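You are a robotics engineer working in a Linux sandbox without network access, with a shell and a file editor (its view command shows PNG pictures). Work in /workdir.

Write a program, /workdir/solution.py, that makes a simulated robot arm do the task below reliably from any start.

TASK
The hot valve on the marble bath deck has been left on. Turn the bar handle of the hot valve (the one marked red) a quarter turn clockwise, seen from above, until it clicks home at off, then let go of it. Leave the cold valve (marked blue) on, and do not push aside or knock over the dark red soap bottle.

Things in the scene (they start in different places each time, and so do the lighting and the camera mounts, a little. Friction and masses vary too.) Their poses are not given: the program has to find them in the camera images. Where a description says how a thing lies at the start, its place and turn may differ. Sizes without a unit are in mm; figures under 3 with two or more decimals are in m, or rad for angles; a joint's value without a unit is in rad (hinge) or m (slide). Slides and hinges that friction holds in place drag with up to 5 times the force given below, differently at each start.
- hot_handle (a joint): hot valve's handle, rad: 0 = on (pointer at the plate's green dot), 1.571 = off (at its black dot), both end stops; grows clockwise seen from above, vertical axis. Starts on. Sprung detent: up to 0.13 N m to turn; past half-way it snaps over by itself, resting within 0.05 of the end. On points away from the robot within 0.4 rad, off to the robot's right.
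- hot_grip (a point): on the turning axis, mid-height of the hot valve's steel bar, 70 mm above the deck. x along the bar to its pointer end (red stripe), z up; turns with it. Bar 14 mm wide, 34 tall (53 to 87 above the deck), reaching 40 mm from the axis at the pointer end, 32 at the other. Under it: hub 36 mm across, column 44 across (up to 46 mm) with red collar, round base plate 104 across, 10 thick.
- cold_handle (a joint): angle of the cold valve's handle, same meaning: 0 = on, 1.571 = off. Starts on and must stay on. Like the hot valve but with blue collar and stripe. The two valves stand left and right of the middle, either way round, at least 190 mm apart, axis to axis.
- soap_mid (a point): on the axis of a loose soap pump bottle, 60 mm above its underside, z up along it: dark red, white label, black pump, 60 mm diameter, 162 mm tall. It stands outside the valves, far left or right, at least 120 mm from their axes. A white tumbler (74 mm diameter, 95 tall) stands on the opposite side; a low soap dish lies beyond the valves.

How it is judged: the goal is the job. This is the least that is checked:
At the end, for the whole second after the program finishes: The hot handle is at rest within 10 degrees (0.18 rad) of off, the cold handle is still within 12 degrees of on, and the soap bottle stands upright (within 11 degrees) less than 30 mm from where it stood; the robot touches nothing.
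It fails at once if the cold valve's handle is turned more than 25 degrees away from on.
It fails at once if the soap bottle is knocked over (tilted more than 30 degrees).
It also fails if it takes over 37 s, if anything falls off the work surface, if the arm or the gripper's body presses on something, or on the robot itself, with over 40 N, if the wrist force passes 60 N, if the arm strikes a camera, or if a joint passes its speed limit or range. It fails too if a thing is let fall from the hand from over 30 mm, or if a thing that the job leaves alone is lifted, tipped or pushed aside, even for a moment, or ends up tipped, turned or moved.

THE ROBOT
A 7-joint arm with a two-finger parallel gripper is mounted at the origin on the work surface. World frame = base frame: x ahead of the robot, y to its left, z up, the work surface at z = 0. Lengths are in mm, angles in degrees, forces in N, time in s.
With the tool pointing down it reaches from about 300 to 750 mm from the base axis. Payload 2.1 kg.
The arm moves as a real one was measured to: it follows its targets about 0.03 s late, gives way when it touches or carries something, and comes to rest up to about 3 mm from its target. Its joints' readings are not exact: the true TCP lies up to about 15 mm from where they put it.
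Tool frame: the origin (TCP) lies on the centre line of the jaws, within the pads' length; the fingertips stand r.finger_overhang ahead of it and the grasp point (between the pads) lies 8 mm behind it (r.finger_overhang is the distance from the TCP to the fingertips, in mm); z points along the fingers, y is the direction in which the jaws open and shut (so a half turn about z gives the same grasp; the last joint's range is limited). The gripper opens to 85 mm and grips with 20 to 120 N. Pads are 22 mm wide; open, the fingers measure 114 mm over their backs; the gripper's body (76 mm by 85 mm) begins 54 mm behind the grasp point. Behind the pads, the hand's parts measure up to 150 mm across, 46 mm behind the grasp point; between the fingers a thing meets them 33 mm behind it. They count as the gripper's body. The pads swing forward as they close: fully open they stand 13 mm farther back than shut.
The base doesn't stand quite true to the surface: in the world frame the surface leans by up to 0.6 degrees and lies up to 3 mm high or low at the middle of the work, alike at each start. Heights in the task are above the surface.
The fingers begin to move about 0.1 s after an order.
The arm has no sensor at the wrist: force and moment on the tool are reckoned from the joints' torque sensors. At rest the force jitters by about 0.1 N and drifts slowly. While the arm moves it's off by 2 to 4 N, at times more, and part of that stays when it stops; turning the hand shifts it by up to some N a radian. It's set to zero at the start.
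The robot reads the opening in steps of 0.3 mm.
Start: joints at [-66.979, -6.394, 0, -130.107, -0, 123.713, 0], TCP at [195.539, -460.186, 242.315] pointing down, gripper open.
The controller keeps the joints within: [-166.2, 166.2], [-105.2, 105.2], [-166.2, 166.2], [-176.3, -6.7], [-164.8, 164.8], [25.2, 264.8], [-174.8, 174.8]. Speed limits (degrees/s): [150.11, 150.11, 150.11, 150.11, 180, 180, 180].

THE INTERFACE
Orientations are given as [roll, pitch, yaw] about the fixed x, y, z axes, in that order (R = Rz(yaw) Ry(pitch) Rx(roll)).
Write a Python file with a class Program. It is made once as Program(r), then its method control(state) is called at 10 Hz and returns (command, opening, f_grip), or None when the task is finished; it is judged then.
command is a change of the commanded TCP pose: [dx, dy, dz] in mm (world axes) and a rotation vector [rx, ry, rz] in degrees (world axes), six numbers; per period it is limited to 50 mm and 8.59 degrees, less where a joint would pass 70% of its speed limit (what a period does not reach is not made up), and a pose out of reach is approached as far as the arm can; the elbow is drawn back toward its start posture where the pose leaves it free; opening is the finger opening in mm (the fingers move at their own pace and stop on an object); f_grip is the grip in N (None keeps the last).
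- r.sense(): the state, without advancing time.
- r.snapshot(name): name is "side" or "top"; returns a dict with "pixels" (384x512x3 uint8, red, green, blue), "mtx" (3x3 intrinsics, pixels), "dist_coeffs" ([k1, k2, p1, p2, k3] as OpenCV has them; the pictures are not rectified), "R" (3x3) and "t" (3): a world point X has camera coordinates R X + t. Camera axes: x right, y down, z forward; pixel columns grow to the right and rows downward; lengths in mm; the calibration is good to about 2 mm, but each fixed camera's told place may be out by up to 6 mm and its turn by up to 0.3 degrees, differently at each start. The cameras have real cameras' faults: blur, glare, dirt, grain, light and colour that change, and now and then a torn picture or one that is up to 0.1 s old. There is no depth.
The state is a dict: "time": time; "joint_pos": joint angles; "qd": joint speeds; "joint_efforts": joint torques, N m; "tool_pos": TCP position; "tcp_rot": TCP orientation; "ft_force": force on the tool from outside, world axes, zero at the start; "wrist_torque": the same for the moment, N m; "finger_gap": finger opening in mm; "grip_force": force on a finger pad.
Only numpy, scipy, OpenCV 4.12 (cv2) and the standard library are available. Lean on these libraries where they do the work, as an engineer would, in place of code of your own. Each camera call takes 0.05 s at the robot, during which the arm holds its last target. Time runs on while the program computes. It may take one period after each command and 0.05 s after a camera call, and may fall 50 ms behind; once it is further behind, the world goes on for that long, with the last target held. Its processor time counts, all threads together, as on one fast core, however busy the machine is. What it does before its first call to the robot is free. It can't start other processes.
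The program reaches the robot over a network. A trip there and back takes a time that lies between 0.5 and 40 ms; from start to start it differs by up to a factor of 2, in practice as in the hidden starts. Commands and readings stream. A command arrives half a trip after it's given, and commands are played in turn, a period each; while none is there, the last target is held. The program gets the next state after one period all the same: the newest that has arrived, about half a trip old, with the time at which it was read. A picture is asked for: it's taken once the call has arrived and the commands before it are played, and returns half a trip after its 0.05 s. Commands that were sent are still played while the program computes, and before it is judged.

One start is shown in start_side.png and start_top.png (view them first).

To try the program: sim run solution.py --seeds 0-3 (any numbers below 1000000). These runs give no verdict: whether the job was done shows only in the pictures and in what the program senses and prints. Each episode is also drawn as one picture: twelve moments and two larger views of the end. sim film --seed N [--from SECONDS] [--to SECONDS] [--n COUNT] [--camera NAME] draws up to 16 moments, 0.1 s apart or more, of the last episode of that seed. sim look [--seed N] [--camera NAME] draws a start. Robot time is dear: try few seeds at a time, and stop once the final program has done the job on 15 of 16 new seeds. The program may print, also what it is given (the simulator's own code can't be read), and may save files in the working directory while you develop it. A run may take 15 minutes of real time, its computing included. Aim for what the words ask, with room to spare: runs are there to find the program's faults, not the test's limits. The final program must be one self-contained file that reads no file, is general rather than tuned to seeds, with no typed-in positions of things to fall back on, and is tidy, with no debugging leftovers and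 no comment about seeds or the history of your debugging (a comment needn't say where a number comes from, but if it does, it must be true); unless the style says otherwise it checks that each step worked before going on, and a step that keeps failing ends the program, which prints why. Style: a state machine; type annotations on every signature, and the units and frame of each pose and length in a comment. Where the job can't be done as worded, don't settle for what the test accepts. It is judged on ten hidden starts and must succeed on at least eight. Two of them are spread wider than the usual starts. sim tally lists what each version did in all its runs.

View /workdir/start_side.png

View /workdir/start_top.png

```bash
cd /workdir; ls -la; sim --help; sim run --help; sim look --help; python3 -V; nproc
```

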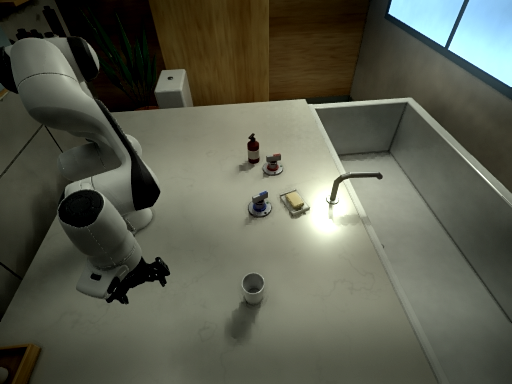

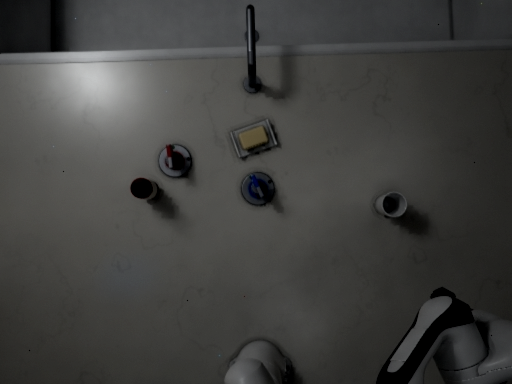

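```text
total 412
drwxr-xr-x  3 agent agent   4096 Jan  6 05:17 .
drwxr-xr-x 23 root  root    4096 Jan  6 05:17 ..
drwxr-xr-x  2 agent agent   4096 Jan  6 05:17 pics
-rw-r--r--  1 agent agent 218327 Jan  1  1970 start_side.png
-rw-r--r--  1 agent agent 186253 Jan  1  1970 start_top.png
usage: sim [-h] {run,look,film,tally} ...

positional arguments:
  {run,look,film,tally}

options:
  -h, --help            show this help message and exit
usage: sim run [-h] [--seeds SEEDS] [--film] program

positional arguments:
  program

options:
  -h, --help     show this help message and exit
  --seeds SEEDS
  --film
usage: sim look [-h] [--seed SEED] [--camera CAMERA]

options:
  -h, --help       show this help message and exit
  --seed SEED
  --camera CAMERA
Python 3.13.15
4
```

```bash
cd /workdir; mkdir -p data; cat > cap.py <<'E'
import numpy as np, pickle, time, os
class Program:
    def __init__(s, r):
        s.r=r
    def control(s, st):
        r=s.r
        d={'st':st,'side':[r.snapshot('side') for _ in range(5)],'top':[r.snapshot('top') for _ in range(5)]}
        n=len(os.listdir('/workdir/data'))
        print(n, r.finger_overhang, [a for a in dir(r) if not a.startswith('_')])
        if n==0:
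            print(st)
        for c in('side','top'):
            print({k:np.round(v,3).tolist() for k,v in d[c][0].items() if k!='pixels'})
        print(r.sense()['time'])
        pickle.dump(d,open(f'/workdir/data/s{n}.pkl','wb'))
        return None
E
sim run cap.py --seeds 0-2; ls data pics; sim look --seed 1; sim tally
```

```text
seed 0: ran (1.82 s)
  peaks (forces smoothed over 0.04 s; joint_speed as a share of its limit): {'wrist_N': 0.04, 'joint_speed': 0.0}
  printed:
    0 11.0 ['PlanningError', 'finger_overhang', 'sense', 'snapshot']
    {'time': 0.0, 'joint_pos': array([-6.69788257e+01, -6.40429544e+00,  1.17959437e-04, -1.30210838e+02,
           -3.44203399e-03,  1.23735742e+02,  1.16061646e-04]), 'qd': array([-0.13476644, -0.04173117, -0.10449638,  0.00833399,  0.05714685,
            0.22259359,  0.03615628]), 'joint_efforts': array([ 7.44644829e-03, -2.76213052e+01, -6.90277289e-02,  2.34427503e+01,
            6.60602142e-01,  2.55121125e+00,  1.11345308e-01]), 'tool_pos': array([ 195.28454395, -459.6136019 ,  241.61884634]), 'tcp_rot': array([ 1.79997127e+02,  7.08005924e-02, -6.69769130e+01]), 'ft_force': array([0., 0., 0.]), 'wrist_torque': array([-0.00225132, -0.00145624, -0.00338634]), 'grip_force': 0.0, 'finger_gap': 85.39999999999999}
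    {'mtx': [[278.496, 0.0, 262.588], [0.0, 278.496, 192.428], [0.0, 0.0, 1.0]], 'dist_coeffs': [0.0, 0.0, 0.0, 0.0, 0.0], 'R': [[0.998, -0.067, 0.01], [-0.042, -0.724, -0.689], [0.053, 0.687, -0.725]], 't': [-538.889, 80.296, 1181.301]}
    {'mtx': [[427.624, 0.0, 255.5], [0.0, 427.624, 191.5], [0.0, 0.0, 1.0]], 'dist_coeffs': [0.0, 0.0, 0.0, 0.0, 0.0], 'R': [[-0.007, -1.0, 0.012], [-0.996, 0.006, -0.088], [0.088, -0.012, -0.996]], 't': [-7.321, 544.071, 1246.726]}
    0.525
seed 1: ran (1.83 s)
  peaks (forces smoothed over 0.04 s; joint_speed as a share of its limit): {'wrist_N': 0.04, 'joint_speed': 0.0}
  printed:
    2 11.0 ['PlanningError', 'finger_overhang', 'sense', 'snapshot']
    {'mtx': [[278.496, 0.0, 262.588], [0.0, 278.496, 192.428], [0.0, 0.0, 1.0]], 'dist_coeffs': [0.0, 0.0, 0.0, 0.0, 0.0], 'R': [[0.996, -0.093, -0.015], [-0.078, -0.729, -0.68], [0.052, 0.678, -0.733]], 't': [-532.946, 106.073, 1183.352]}
    {'mtx': [[427.624, 0.0, 255.5], [0.0, 427.624, 191.5], [0.0, 0.0, 1.0]], 'dist_coeffs': [0.0, 0.0, 0.0, 0.0, 0.0], 'R': [[-0.02, -1.0, 0.007], [-0.995, 0.019, -0.097], [0.097, -0.009, -0.995]], 't': [14.618, 539.788, 1264.3]}
    0.5333
seed 2: ran (1.82 s)
  peaks (forces smoothed over 0.04 s; joint_speed as a share of its limit): {'wrist_N': 0.04, 'joint_speed': 0.0}
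  printed:
    1 11.0 ['PlanningError', 'finger_overhang', 'sense', 'snapshot']
    {'mtx': [[278.496, 0.0, 262.588], [0.0, 278.496, 192.428], [0.0, 0.0, 1.0]], 'dist_coeffs': [0.0, 0.0, 0.0, 0.0, 0.0], 'R': [[0.996, -0.084, 0.015], [-0.053, -0.748, -0.662], [0.067, 0.659, -0.749]], 't': [-551.268, 79.909, 1190.039]}
    {'mtx': [[427.624, 0.0, 255.5], [0.0, 427.624, 191.5], [0.0, 0.0, 1.0]], 'dist_coeffs': [0.0, 0.0, 0.0, 0.0, 0.0], 'R': [[0.014, -0.999, 0.035], [-0.996, -0.018, -0.092], [0.093, -0.033, -0.995]], 't': [-19.407, 546.465, 1270.85]}
    0.525
3 run
data:
s0.pkl
s1.pkl
s2.pkl

pics:
picture: /workdir/pics/look_1.png
version 1, cap.py: 3 runs, on seeds 0-2; peak wrist force 0 N, highest fall 0 mm, largest shift of a thing to be left alone 0 mm
The program as it stands hasn't run.
```

```bash
cd /workdir; cat > v.py <<'E'
import pickle,numpy as np,cv2
rows=[]
for n in range(3):
    d=pickle.load(open(f'data/s{n}.pkl','rb'))
    row=[]
    for c in('top','side'):
        s=d[c][0]
        X=s['R']@np.array([570,0,40.])+s['t'];u=s['mtx']@X;u=(u[:2]/u[2]).astype(int)
        im=np.median([k['pixels'] for k in d[c]],0)
        w,h=(110,55) if c=='top' else (55,55)
        im=im[u[1]-h:u[1]+h,u[0]-w:u[0]+w]
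        im=(np.clip(im/np.percentile(im,99.5),0,1)**.7*255).astype(np.uint8)
        row.append(cv2.resize(im,None,fx=5,fy=5,interpolation=cv2.INTER_CUBIC))
        print(c,-s['R'].T@s['t'],[k['pixels'].mean().round(1) for k in d[c]])
    rows.append(np.hstack(row))
cv2.imwrite('pics/v.png',np.vstack(rows)[...,::-1])
E
python3 v.py
```

View /workdir/pics/v.png

View /workdir/pics/look_1.png

```text
top [ 432.46207968    4.58925906 1289.7086111 ] [np.float64(164.1), np.float64(164.1), np.float64(164.1), np.float64(164.1), np.float64(164.1)]
side [ 477.9755589  -789.33506186  916.95635476] [np.float64(87.5), np.float64(88.3), np.float64(88.3), np.float64(88.3), np.float64(88.3)]
top [ 426.29286025   32.37545614 1315.78330724] [np.float64(79.3), np.float64(79.0), np.float64(79.4), np.float64(79.3), np.float64(79.3)]
side [ 473.68830793 -770.71947526  952.93478217] [np.float64(85.6), np.float64(87.6), np.float64(95.1), np.float64(85.6), np.float64(85.8)]
top [ 414.88198906   15.36846544 1310.60088178] [np.float64(54.0), np.float64(54.0), np.float64(54.0), np.float64(54.0), np.float64(54.0)]
side [ 477.49159594 -774.86480922  931.23121471] [np.float64(58.1), np.float64(55.3), np.float64(52.6), np.float64(53.5), np.float64(54.2)]
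```

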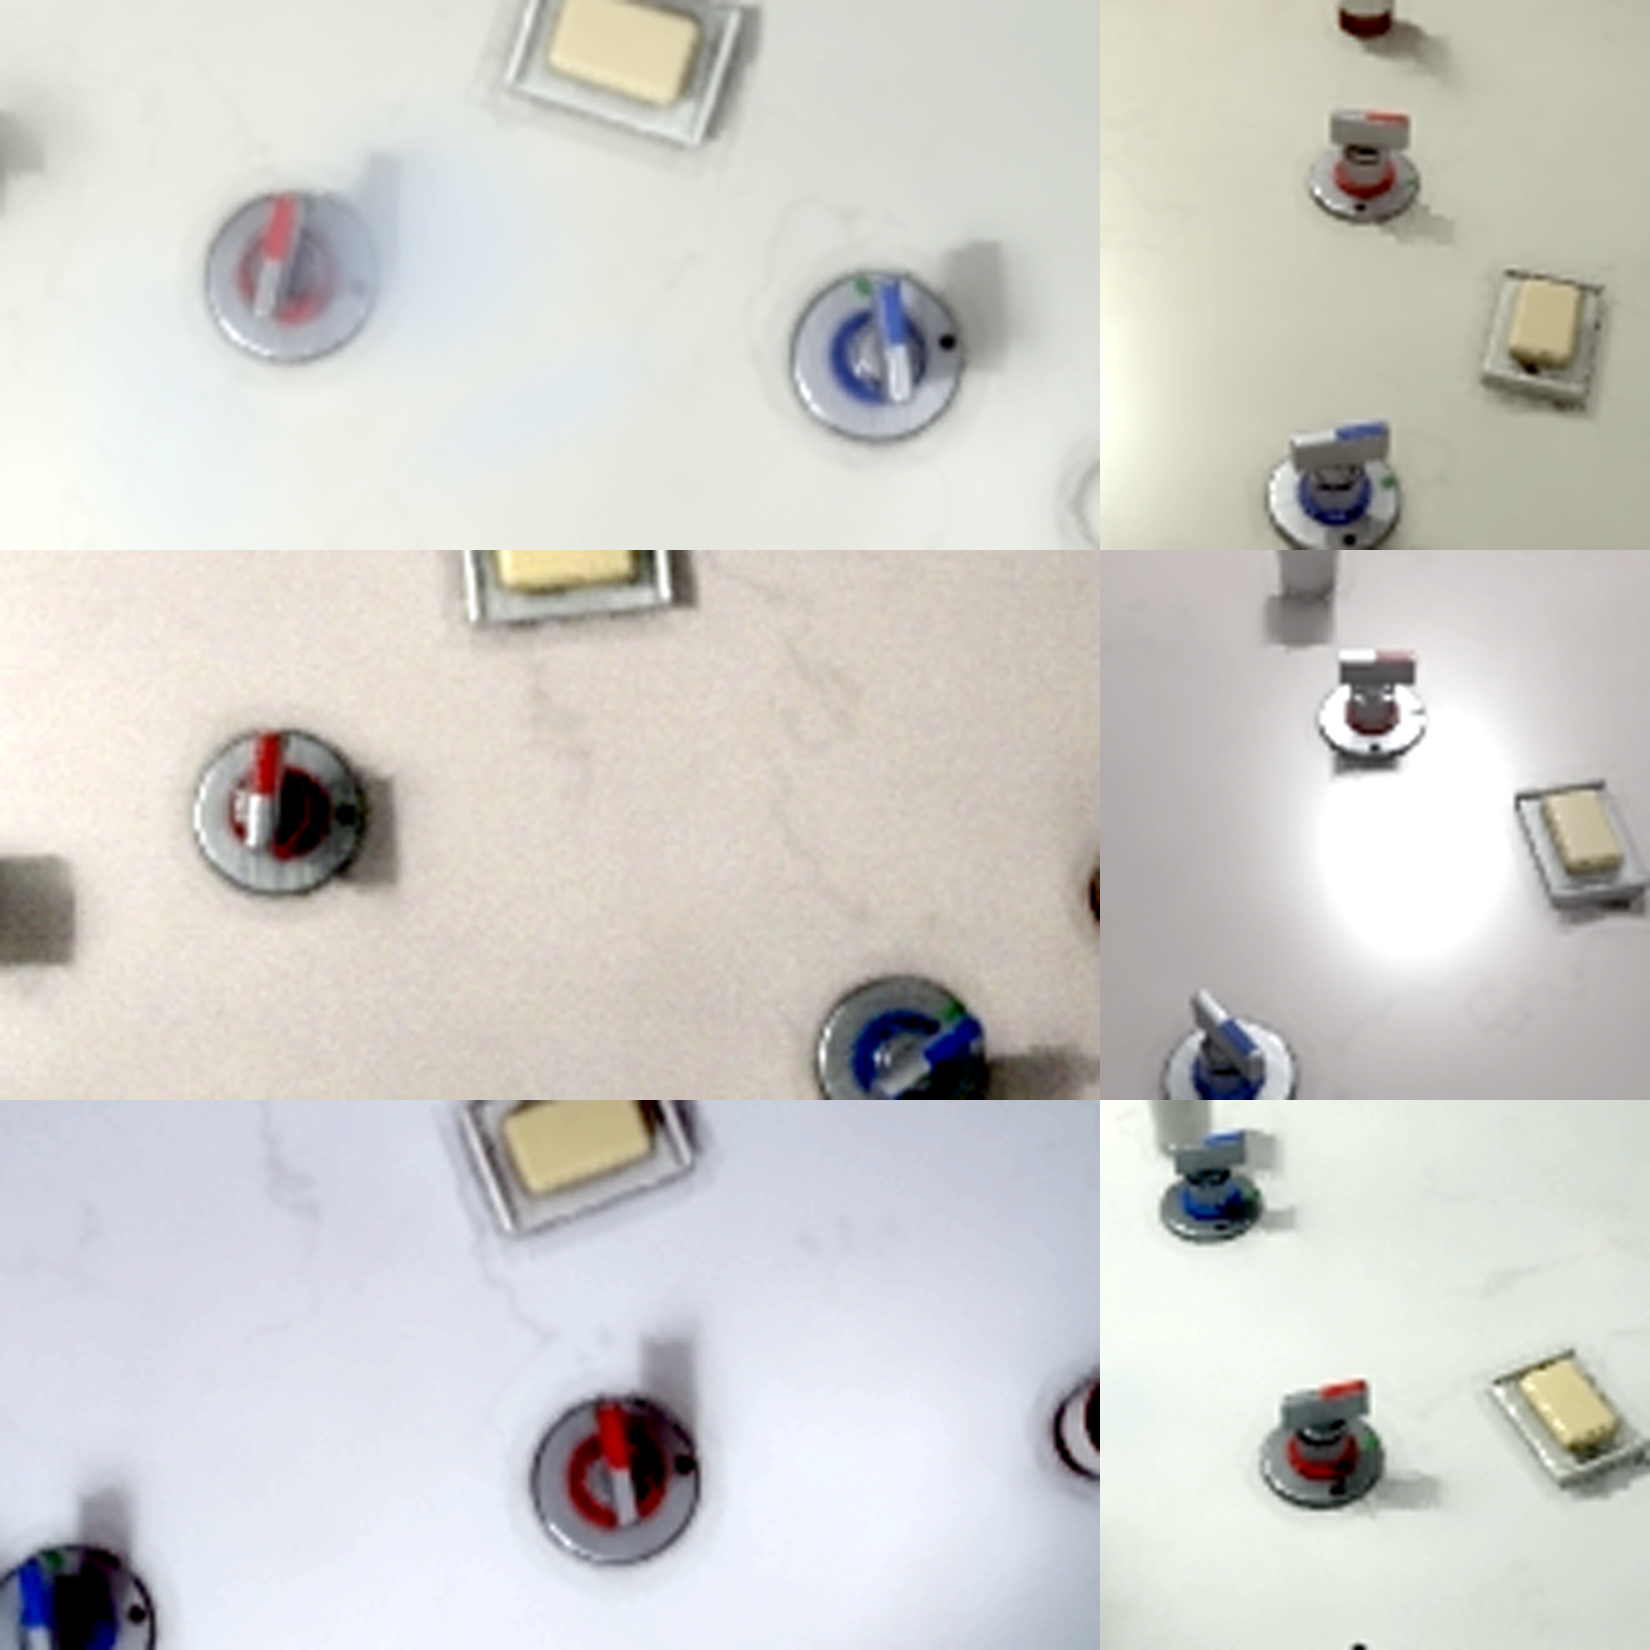

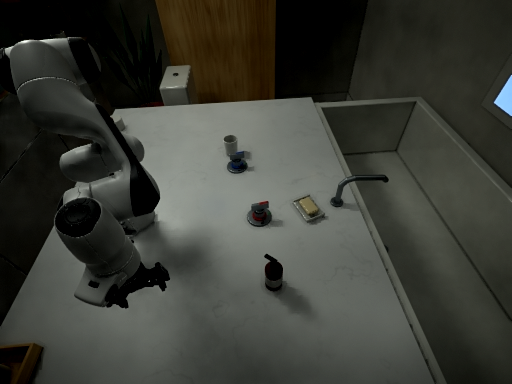

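```bash
cd /workdir; mkdir -p looks; for s in $(seq 100 129); do for c in top side; do p=$(sim look --seed $s --camera $c | awk '{print $2}'); cp $p looks/${c}_$s.png; done; done; ls pics | head -5; python3 - <<'E'
import cv2,numpy as np
ims=[cv2.imread(f'looks/top_{s}.png')[90:260,60:450] for s in range(100,130)]
cv2.imwrite('pics/v.png',np.vstack([np.hstack(ims[i:i+5]) for i in range(0,30,5)]))
ims=[cv2.resize(cv2.imread(f'looks/side_{s}.png')[115:310,195:330],None,fx=1.5,fy=1.5) for s in range(100,130)]
cv2.imwrite('pics/v2.png',np.vstack([np.hstack(ims[i:i+10]) for i in range(0,30,10)]))
E
```

View /workdir/pics/v.png

View /workdir/pics/v2.png

```text
look_1.png
look_10.png
look_11.png
look_12.png
look_13.png
```

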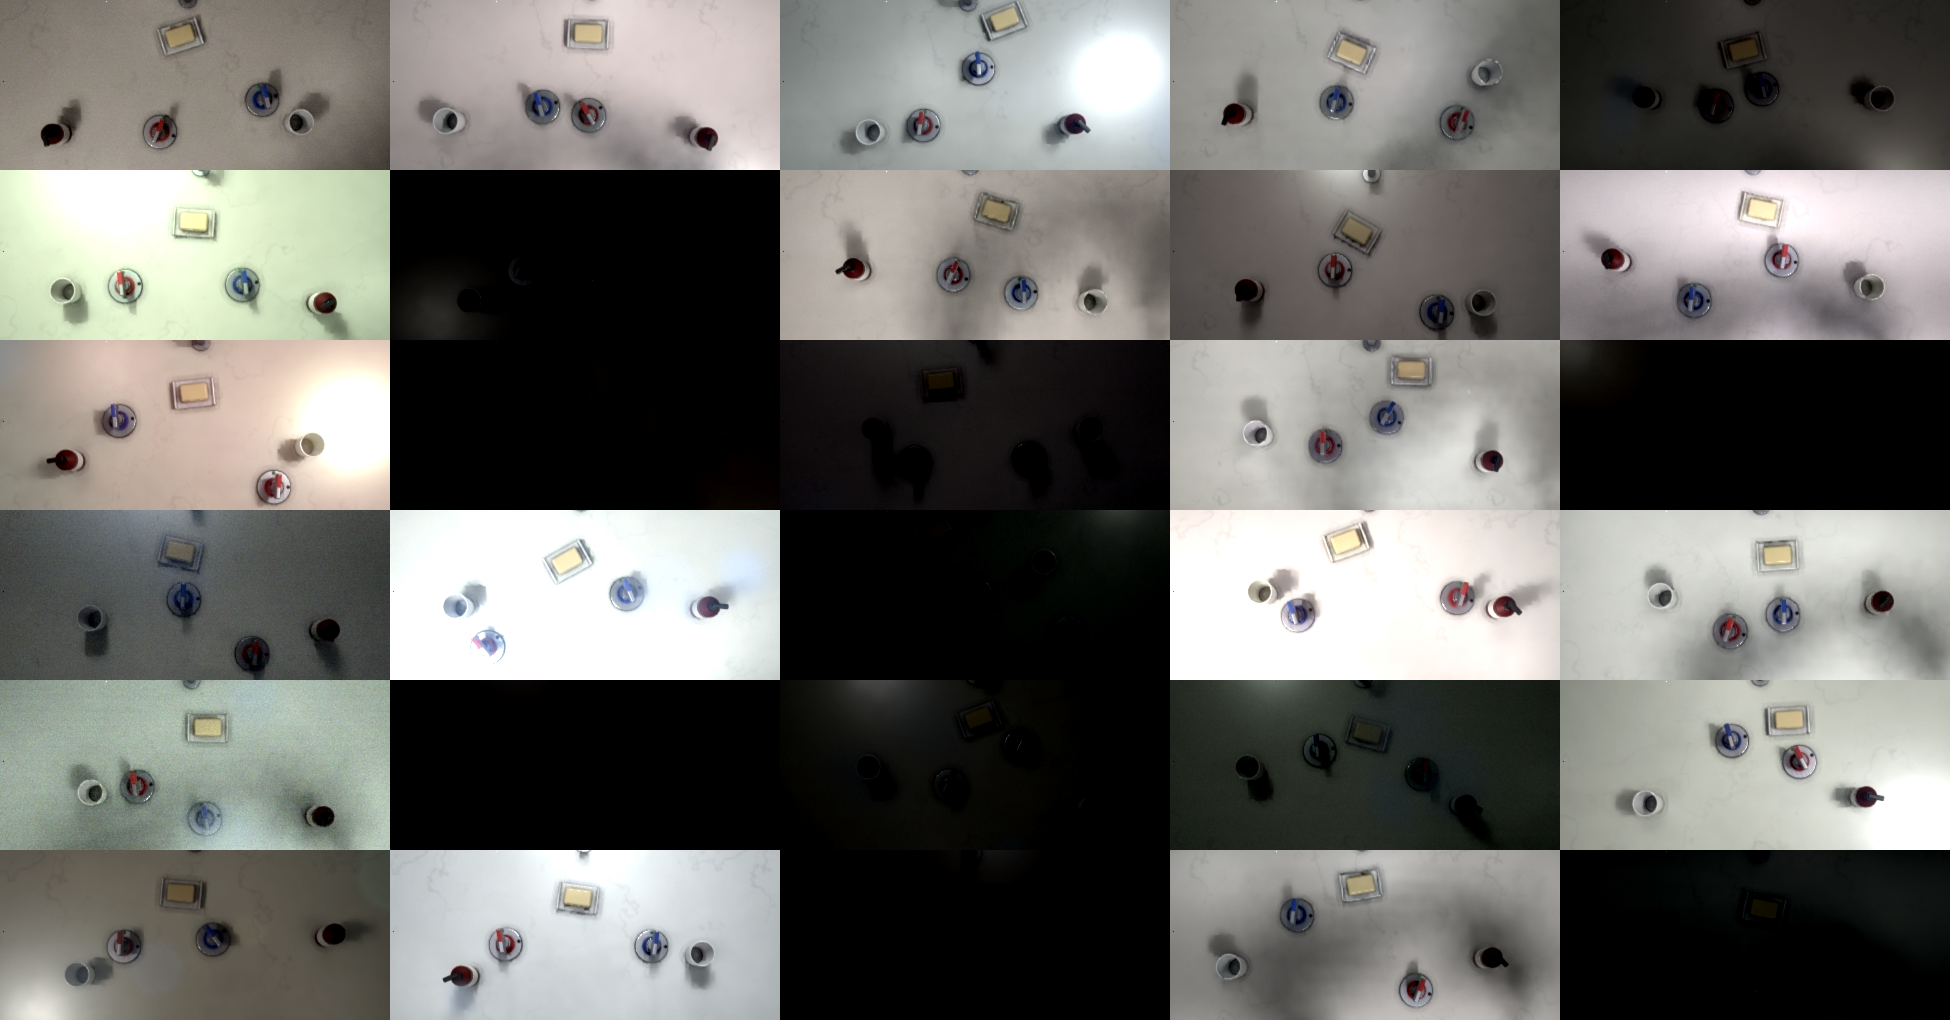

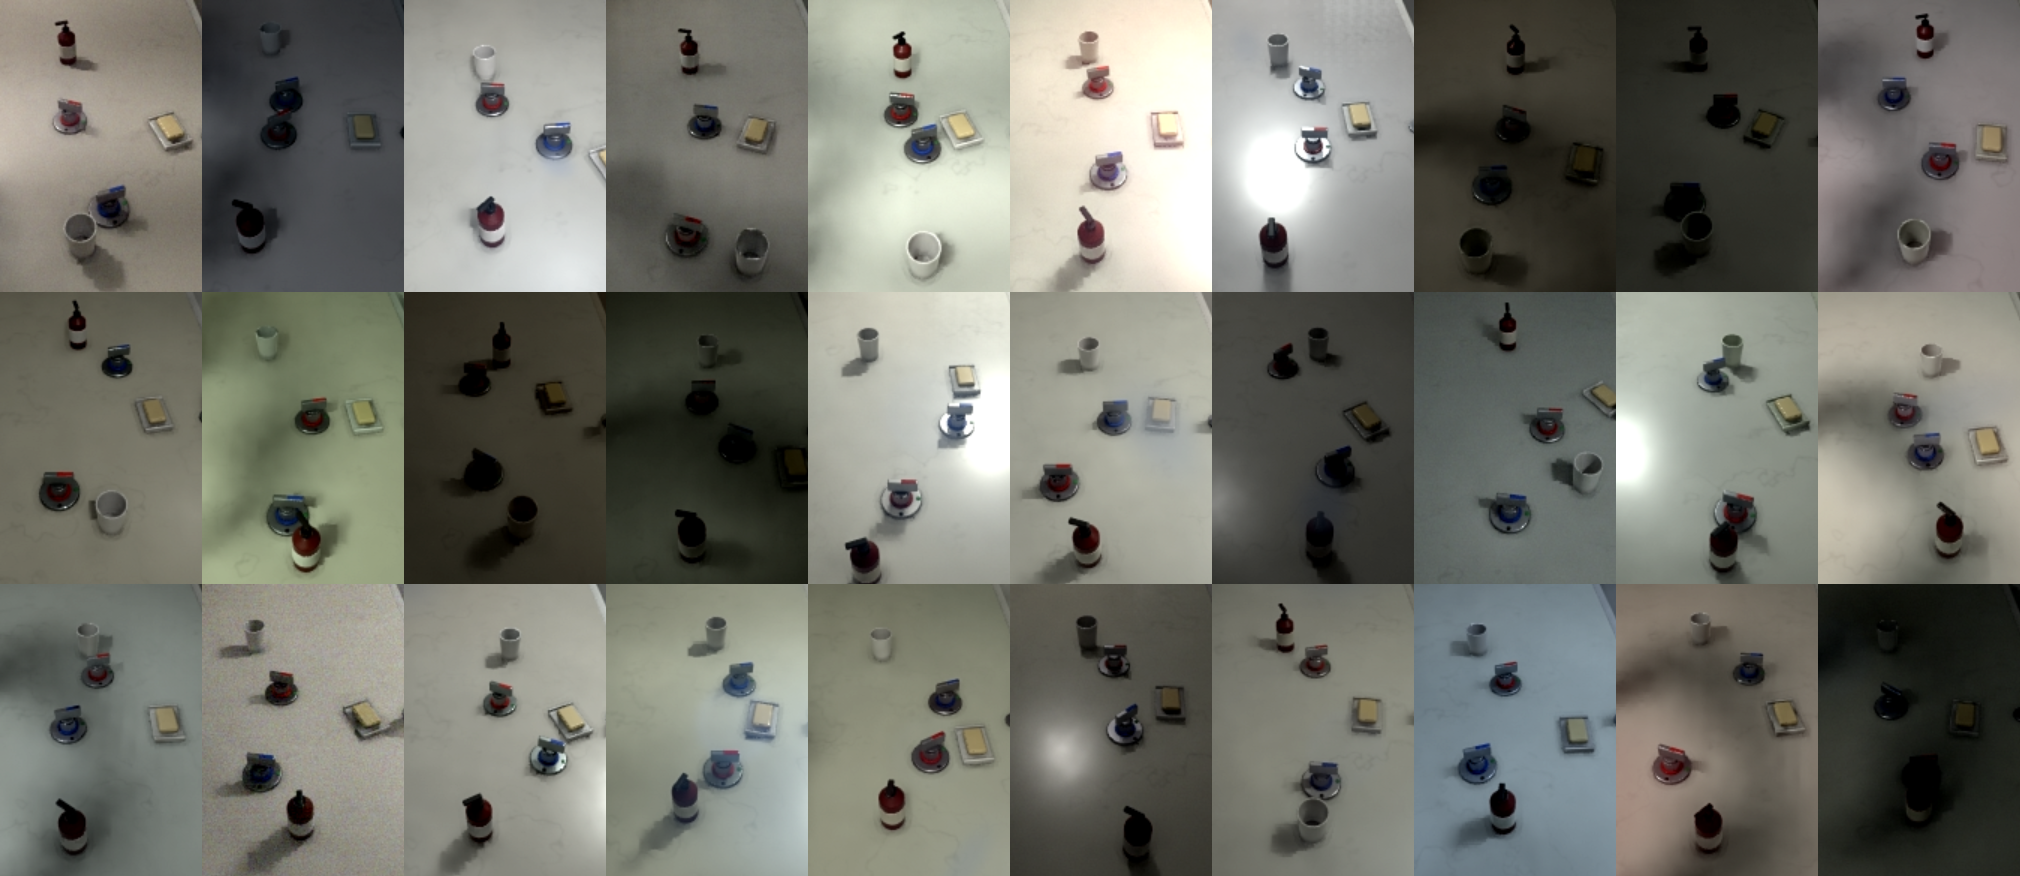

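```bash
cd /workdir; cat > cap.py <<'E'
import numpy as np, pickle, time, os
class Program:
    def __init__(s, r):
        s.r=r; s.d={'side':[],'top':[]}
    def control(s, st):
        r=s.r
        for c in('side','top'): s.d[c].append(r.snapshot(c))
        if len(s.d['top'])<8: return np.zeros(6),85,None
        n=int(abs(s.d['top'][0]['t'][0])*1e4)
        print(n,[[round(float(k['pixels'].mean()),1) for k in s.d[c]] for c in s.d])
        pickle.dump(s.d,open(f'/workdir/data/c{n}.pkl','wb'))
        return None
E
for s in 106 113 129 112 116; do sim run cap.py --seeds $s > o.txt; cat o.txt|tail -2; n=$(grep -A1 printed o.txt | tail -1 | awk '{print $1}'); mv data/c$n.pkl data/s$s.pkl; done
python3 - <<'E'
import cv2,numpy as np,pickle
def b(im):
    im=im.astype(np.float32);g=cv2.GaussianBlur(im.mean(2),(0,0),20)[...,None]
    return np.clip(255*(im/(g+1)/1.5)**.6,0,255).astype(np.uint8)
rows=[]
for s in (106,113,129,112,116):
    d=pickle.load(open(f'data/s{s}.pkl','rb'))
    print(s,cv2.imread(f'looks/top_{s}.png').mean(),cv2.imread(f'looks/side_{s}.png').mean())
    t=np.mean([k['pixels'] for k in d['top']],0);sd=np.mean([k['pixels'] for k in d['side']],0)
    rows.append(np.hstack([cv2.resize(b(t)[90:260,60:450],None,fx=2,fy=2),cv2.resize(b(sd)[130:300,195:330],None,fx=2,fy=2),cv2.resize(b(d['side'][0]['pixels'])[130:300,195:330],None,fx=2,fy=2)]))
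cv2.imwrite('pics/v.png',np.vstack(rows)[...,::-1])
E
```

View /workdir/pics/v.png

```text
seed 106 drawn, picture: /workdir/pics/film_4_106.png
1 run
seed 113 drawn, picture: /workdir/pics/film_5_113.png
1 run
seed 129 drawn, picture: /workdir/pics/film_6_129.png
1 run
seed 112 drawn, picture: /workdir/pics/film_7_112.png
1 run
seed 116 drawn, picture: /workdir/pics/film_8_116.png
1 run
106 0.8186764187282987 96.82275899251302
113 157.8379143608941 16.71536085340712
129 6.776104397243923 20.832906087239582
112 9.902577718098959 20.016365898980034
116 220.38156127929688 22.030432807074654
```

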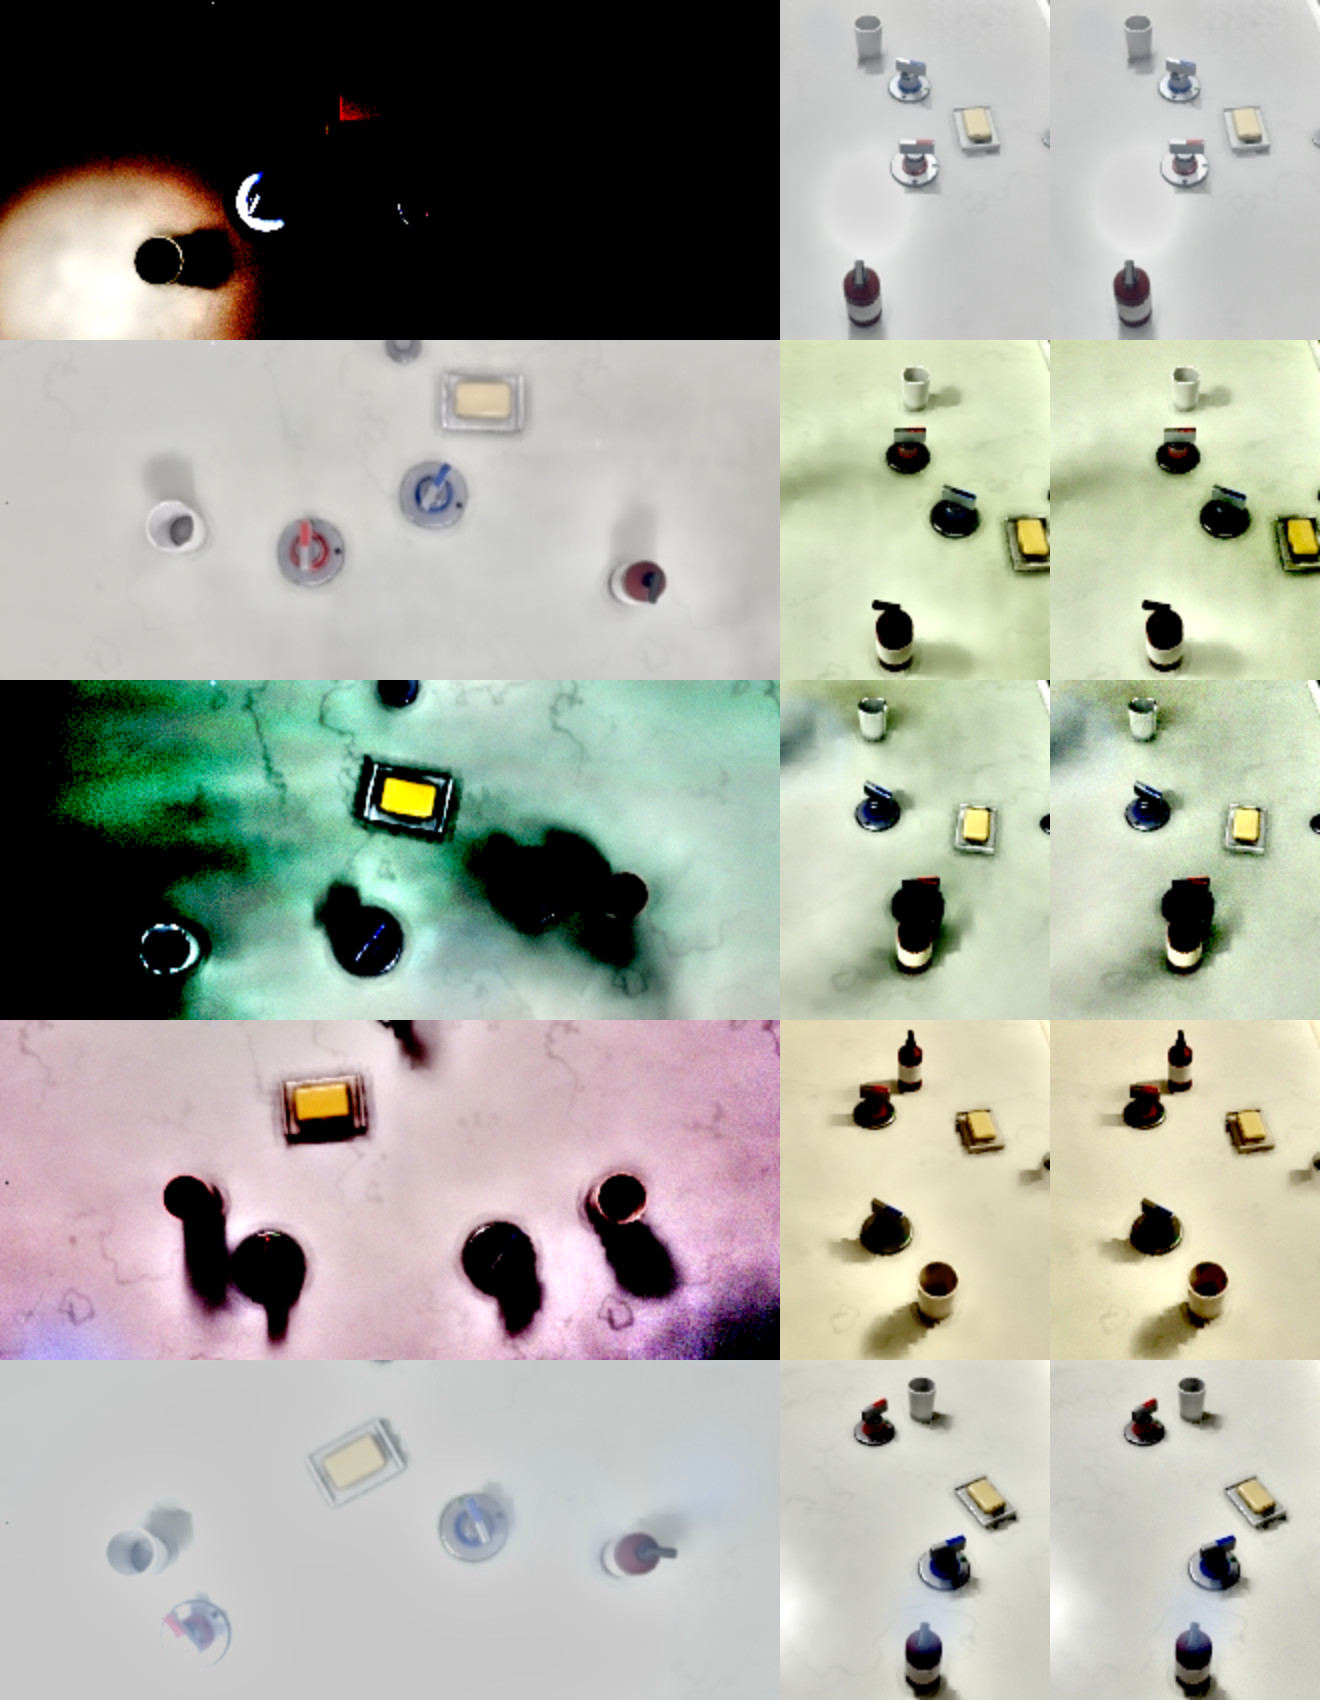

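```bash
cd /workdir; time (for s in $(seq 130 199); do for c in top side; do p=$(sim look --seed $s --camera $c | awk '{print $2}'); mv $p looks/${c}_$s.png; done; done)
python3 - <<'E'
import cv2,numpy as np,pickle
out=[]
for n,c,p in [(0,'top',(292,275)),(0,'side',(264,165)),(2,'top',(615,378)),(2,'side',(222,340))]:
    d=pickle.load(open(f'data/s{n}.pkl','rb'));s=d[c][0]
    X=s['R']@np.array([570,0,40.])+s['t'];u=s['mtx']@X;u=(u[:2]/u[2]).astype(int)
    w,h=(110,55) if c=='top' else (55,55)
    x=u[0]-w+p[0]//5;y=u[1]-h+p[1]//5
    im=np.mean([k['pixels'] for k in d[c]],0)[y-20:y+20,x-20:x+20]
    out.append(cv2.resize((255*(im/im.max())**.7).astype(np.uint8),None,fx=12,fy=12,interpolation=cv2.INTER_NEAREST))
cv2.imwrite('pics/v.png',np.hstack(out)[...,::-1])
E
```

View /workdir/pics/v.png

```text

real	2m27.418s
user	0m4.123s
sys	0m0.969s
```

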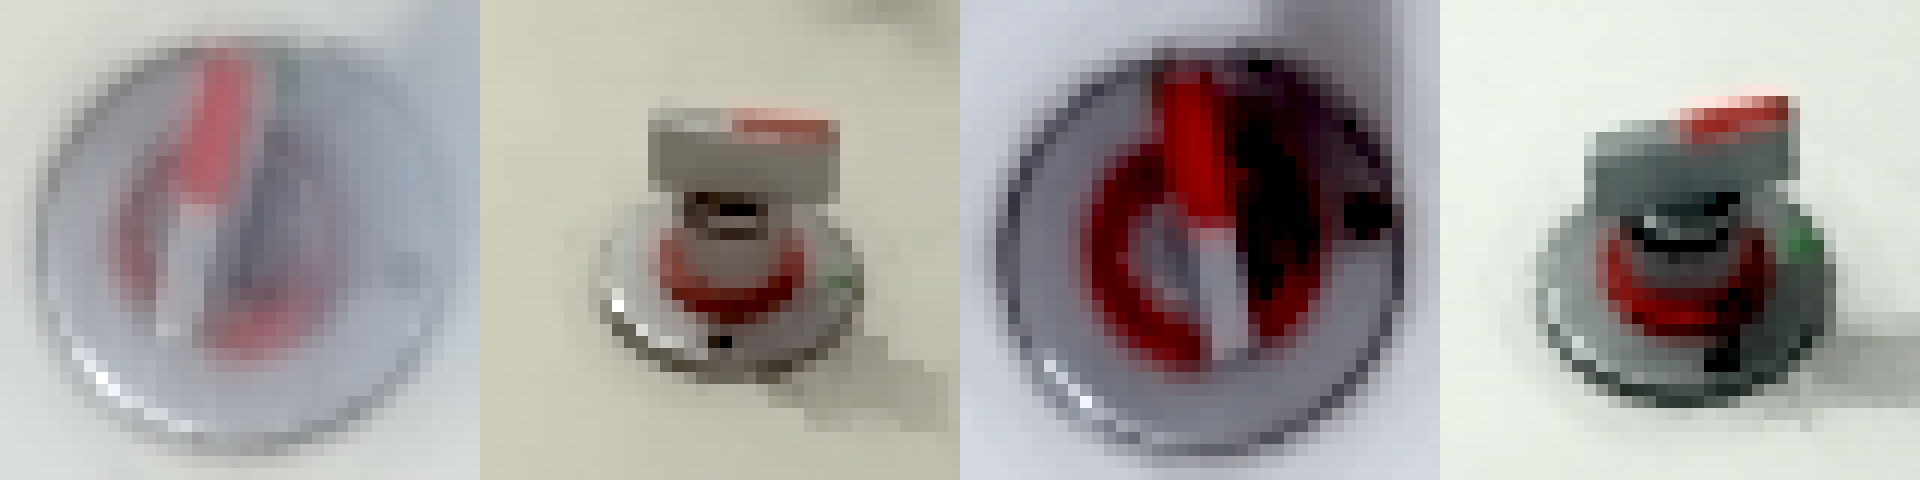

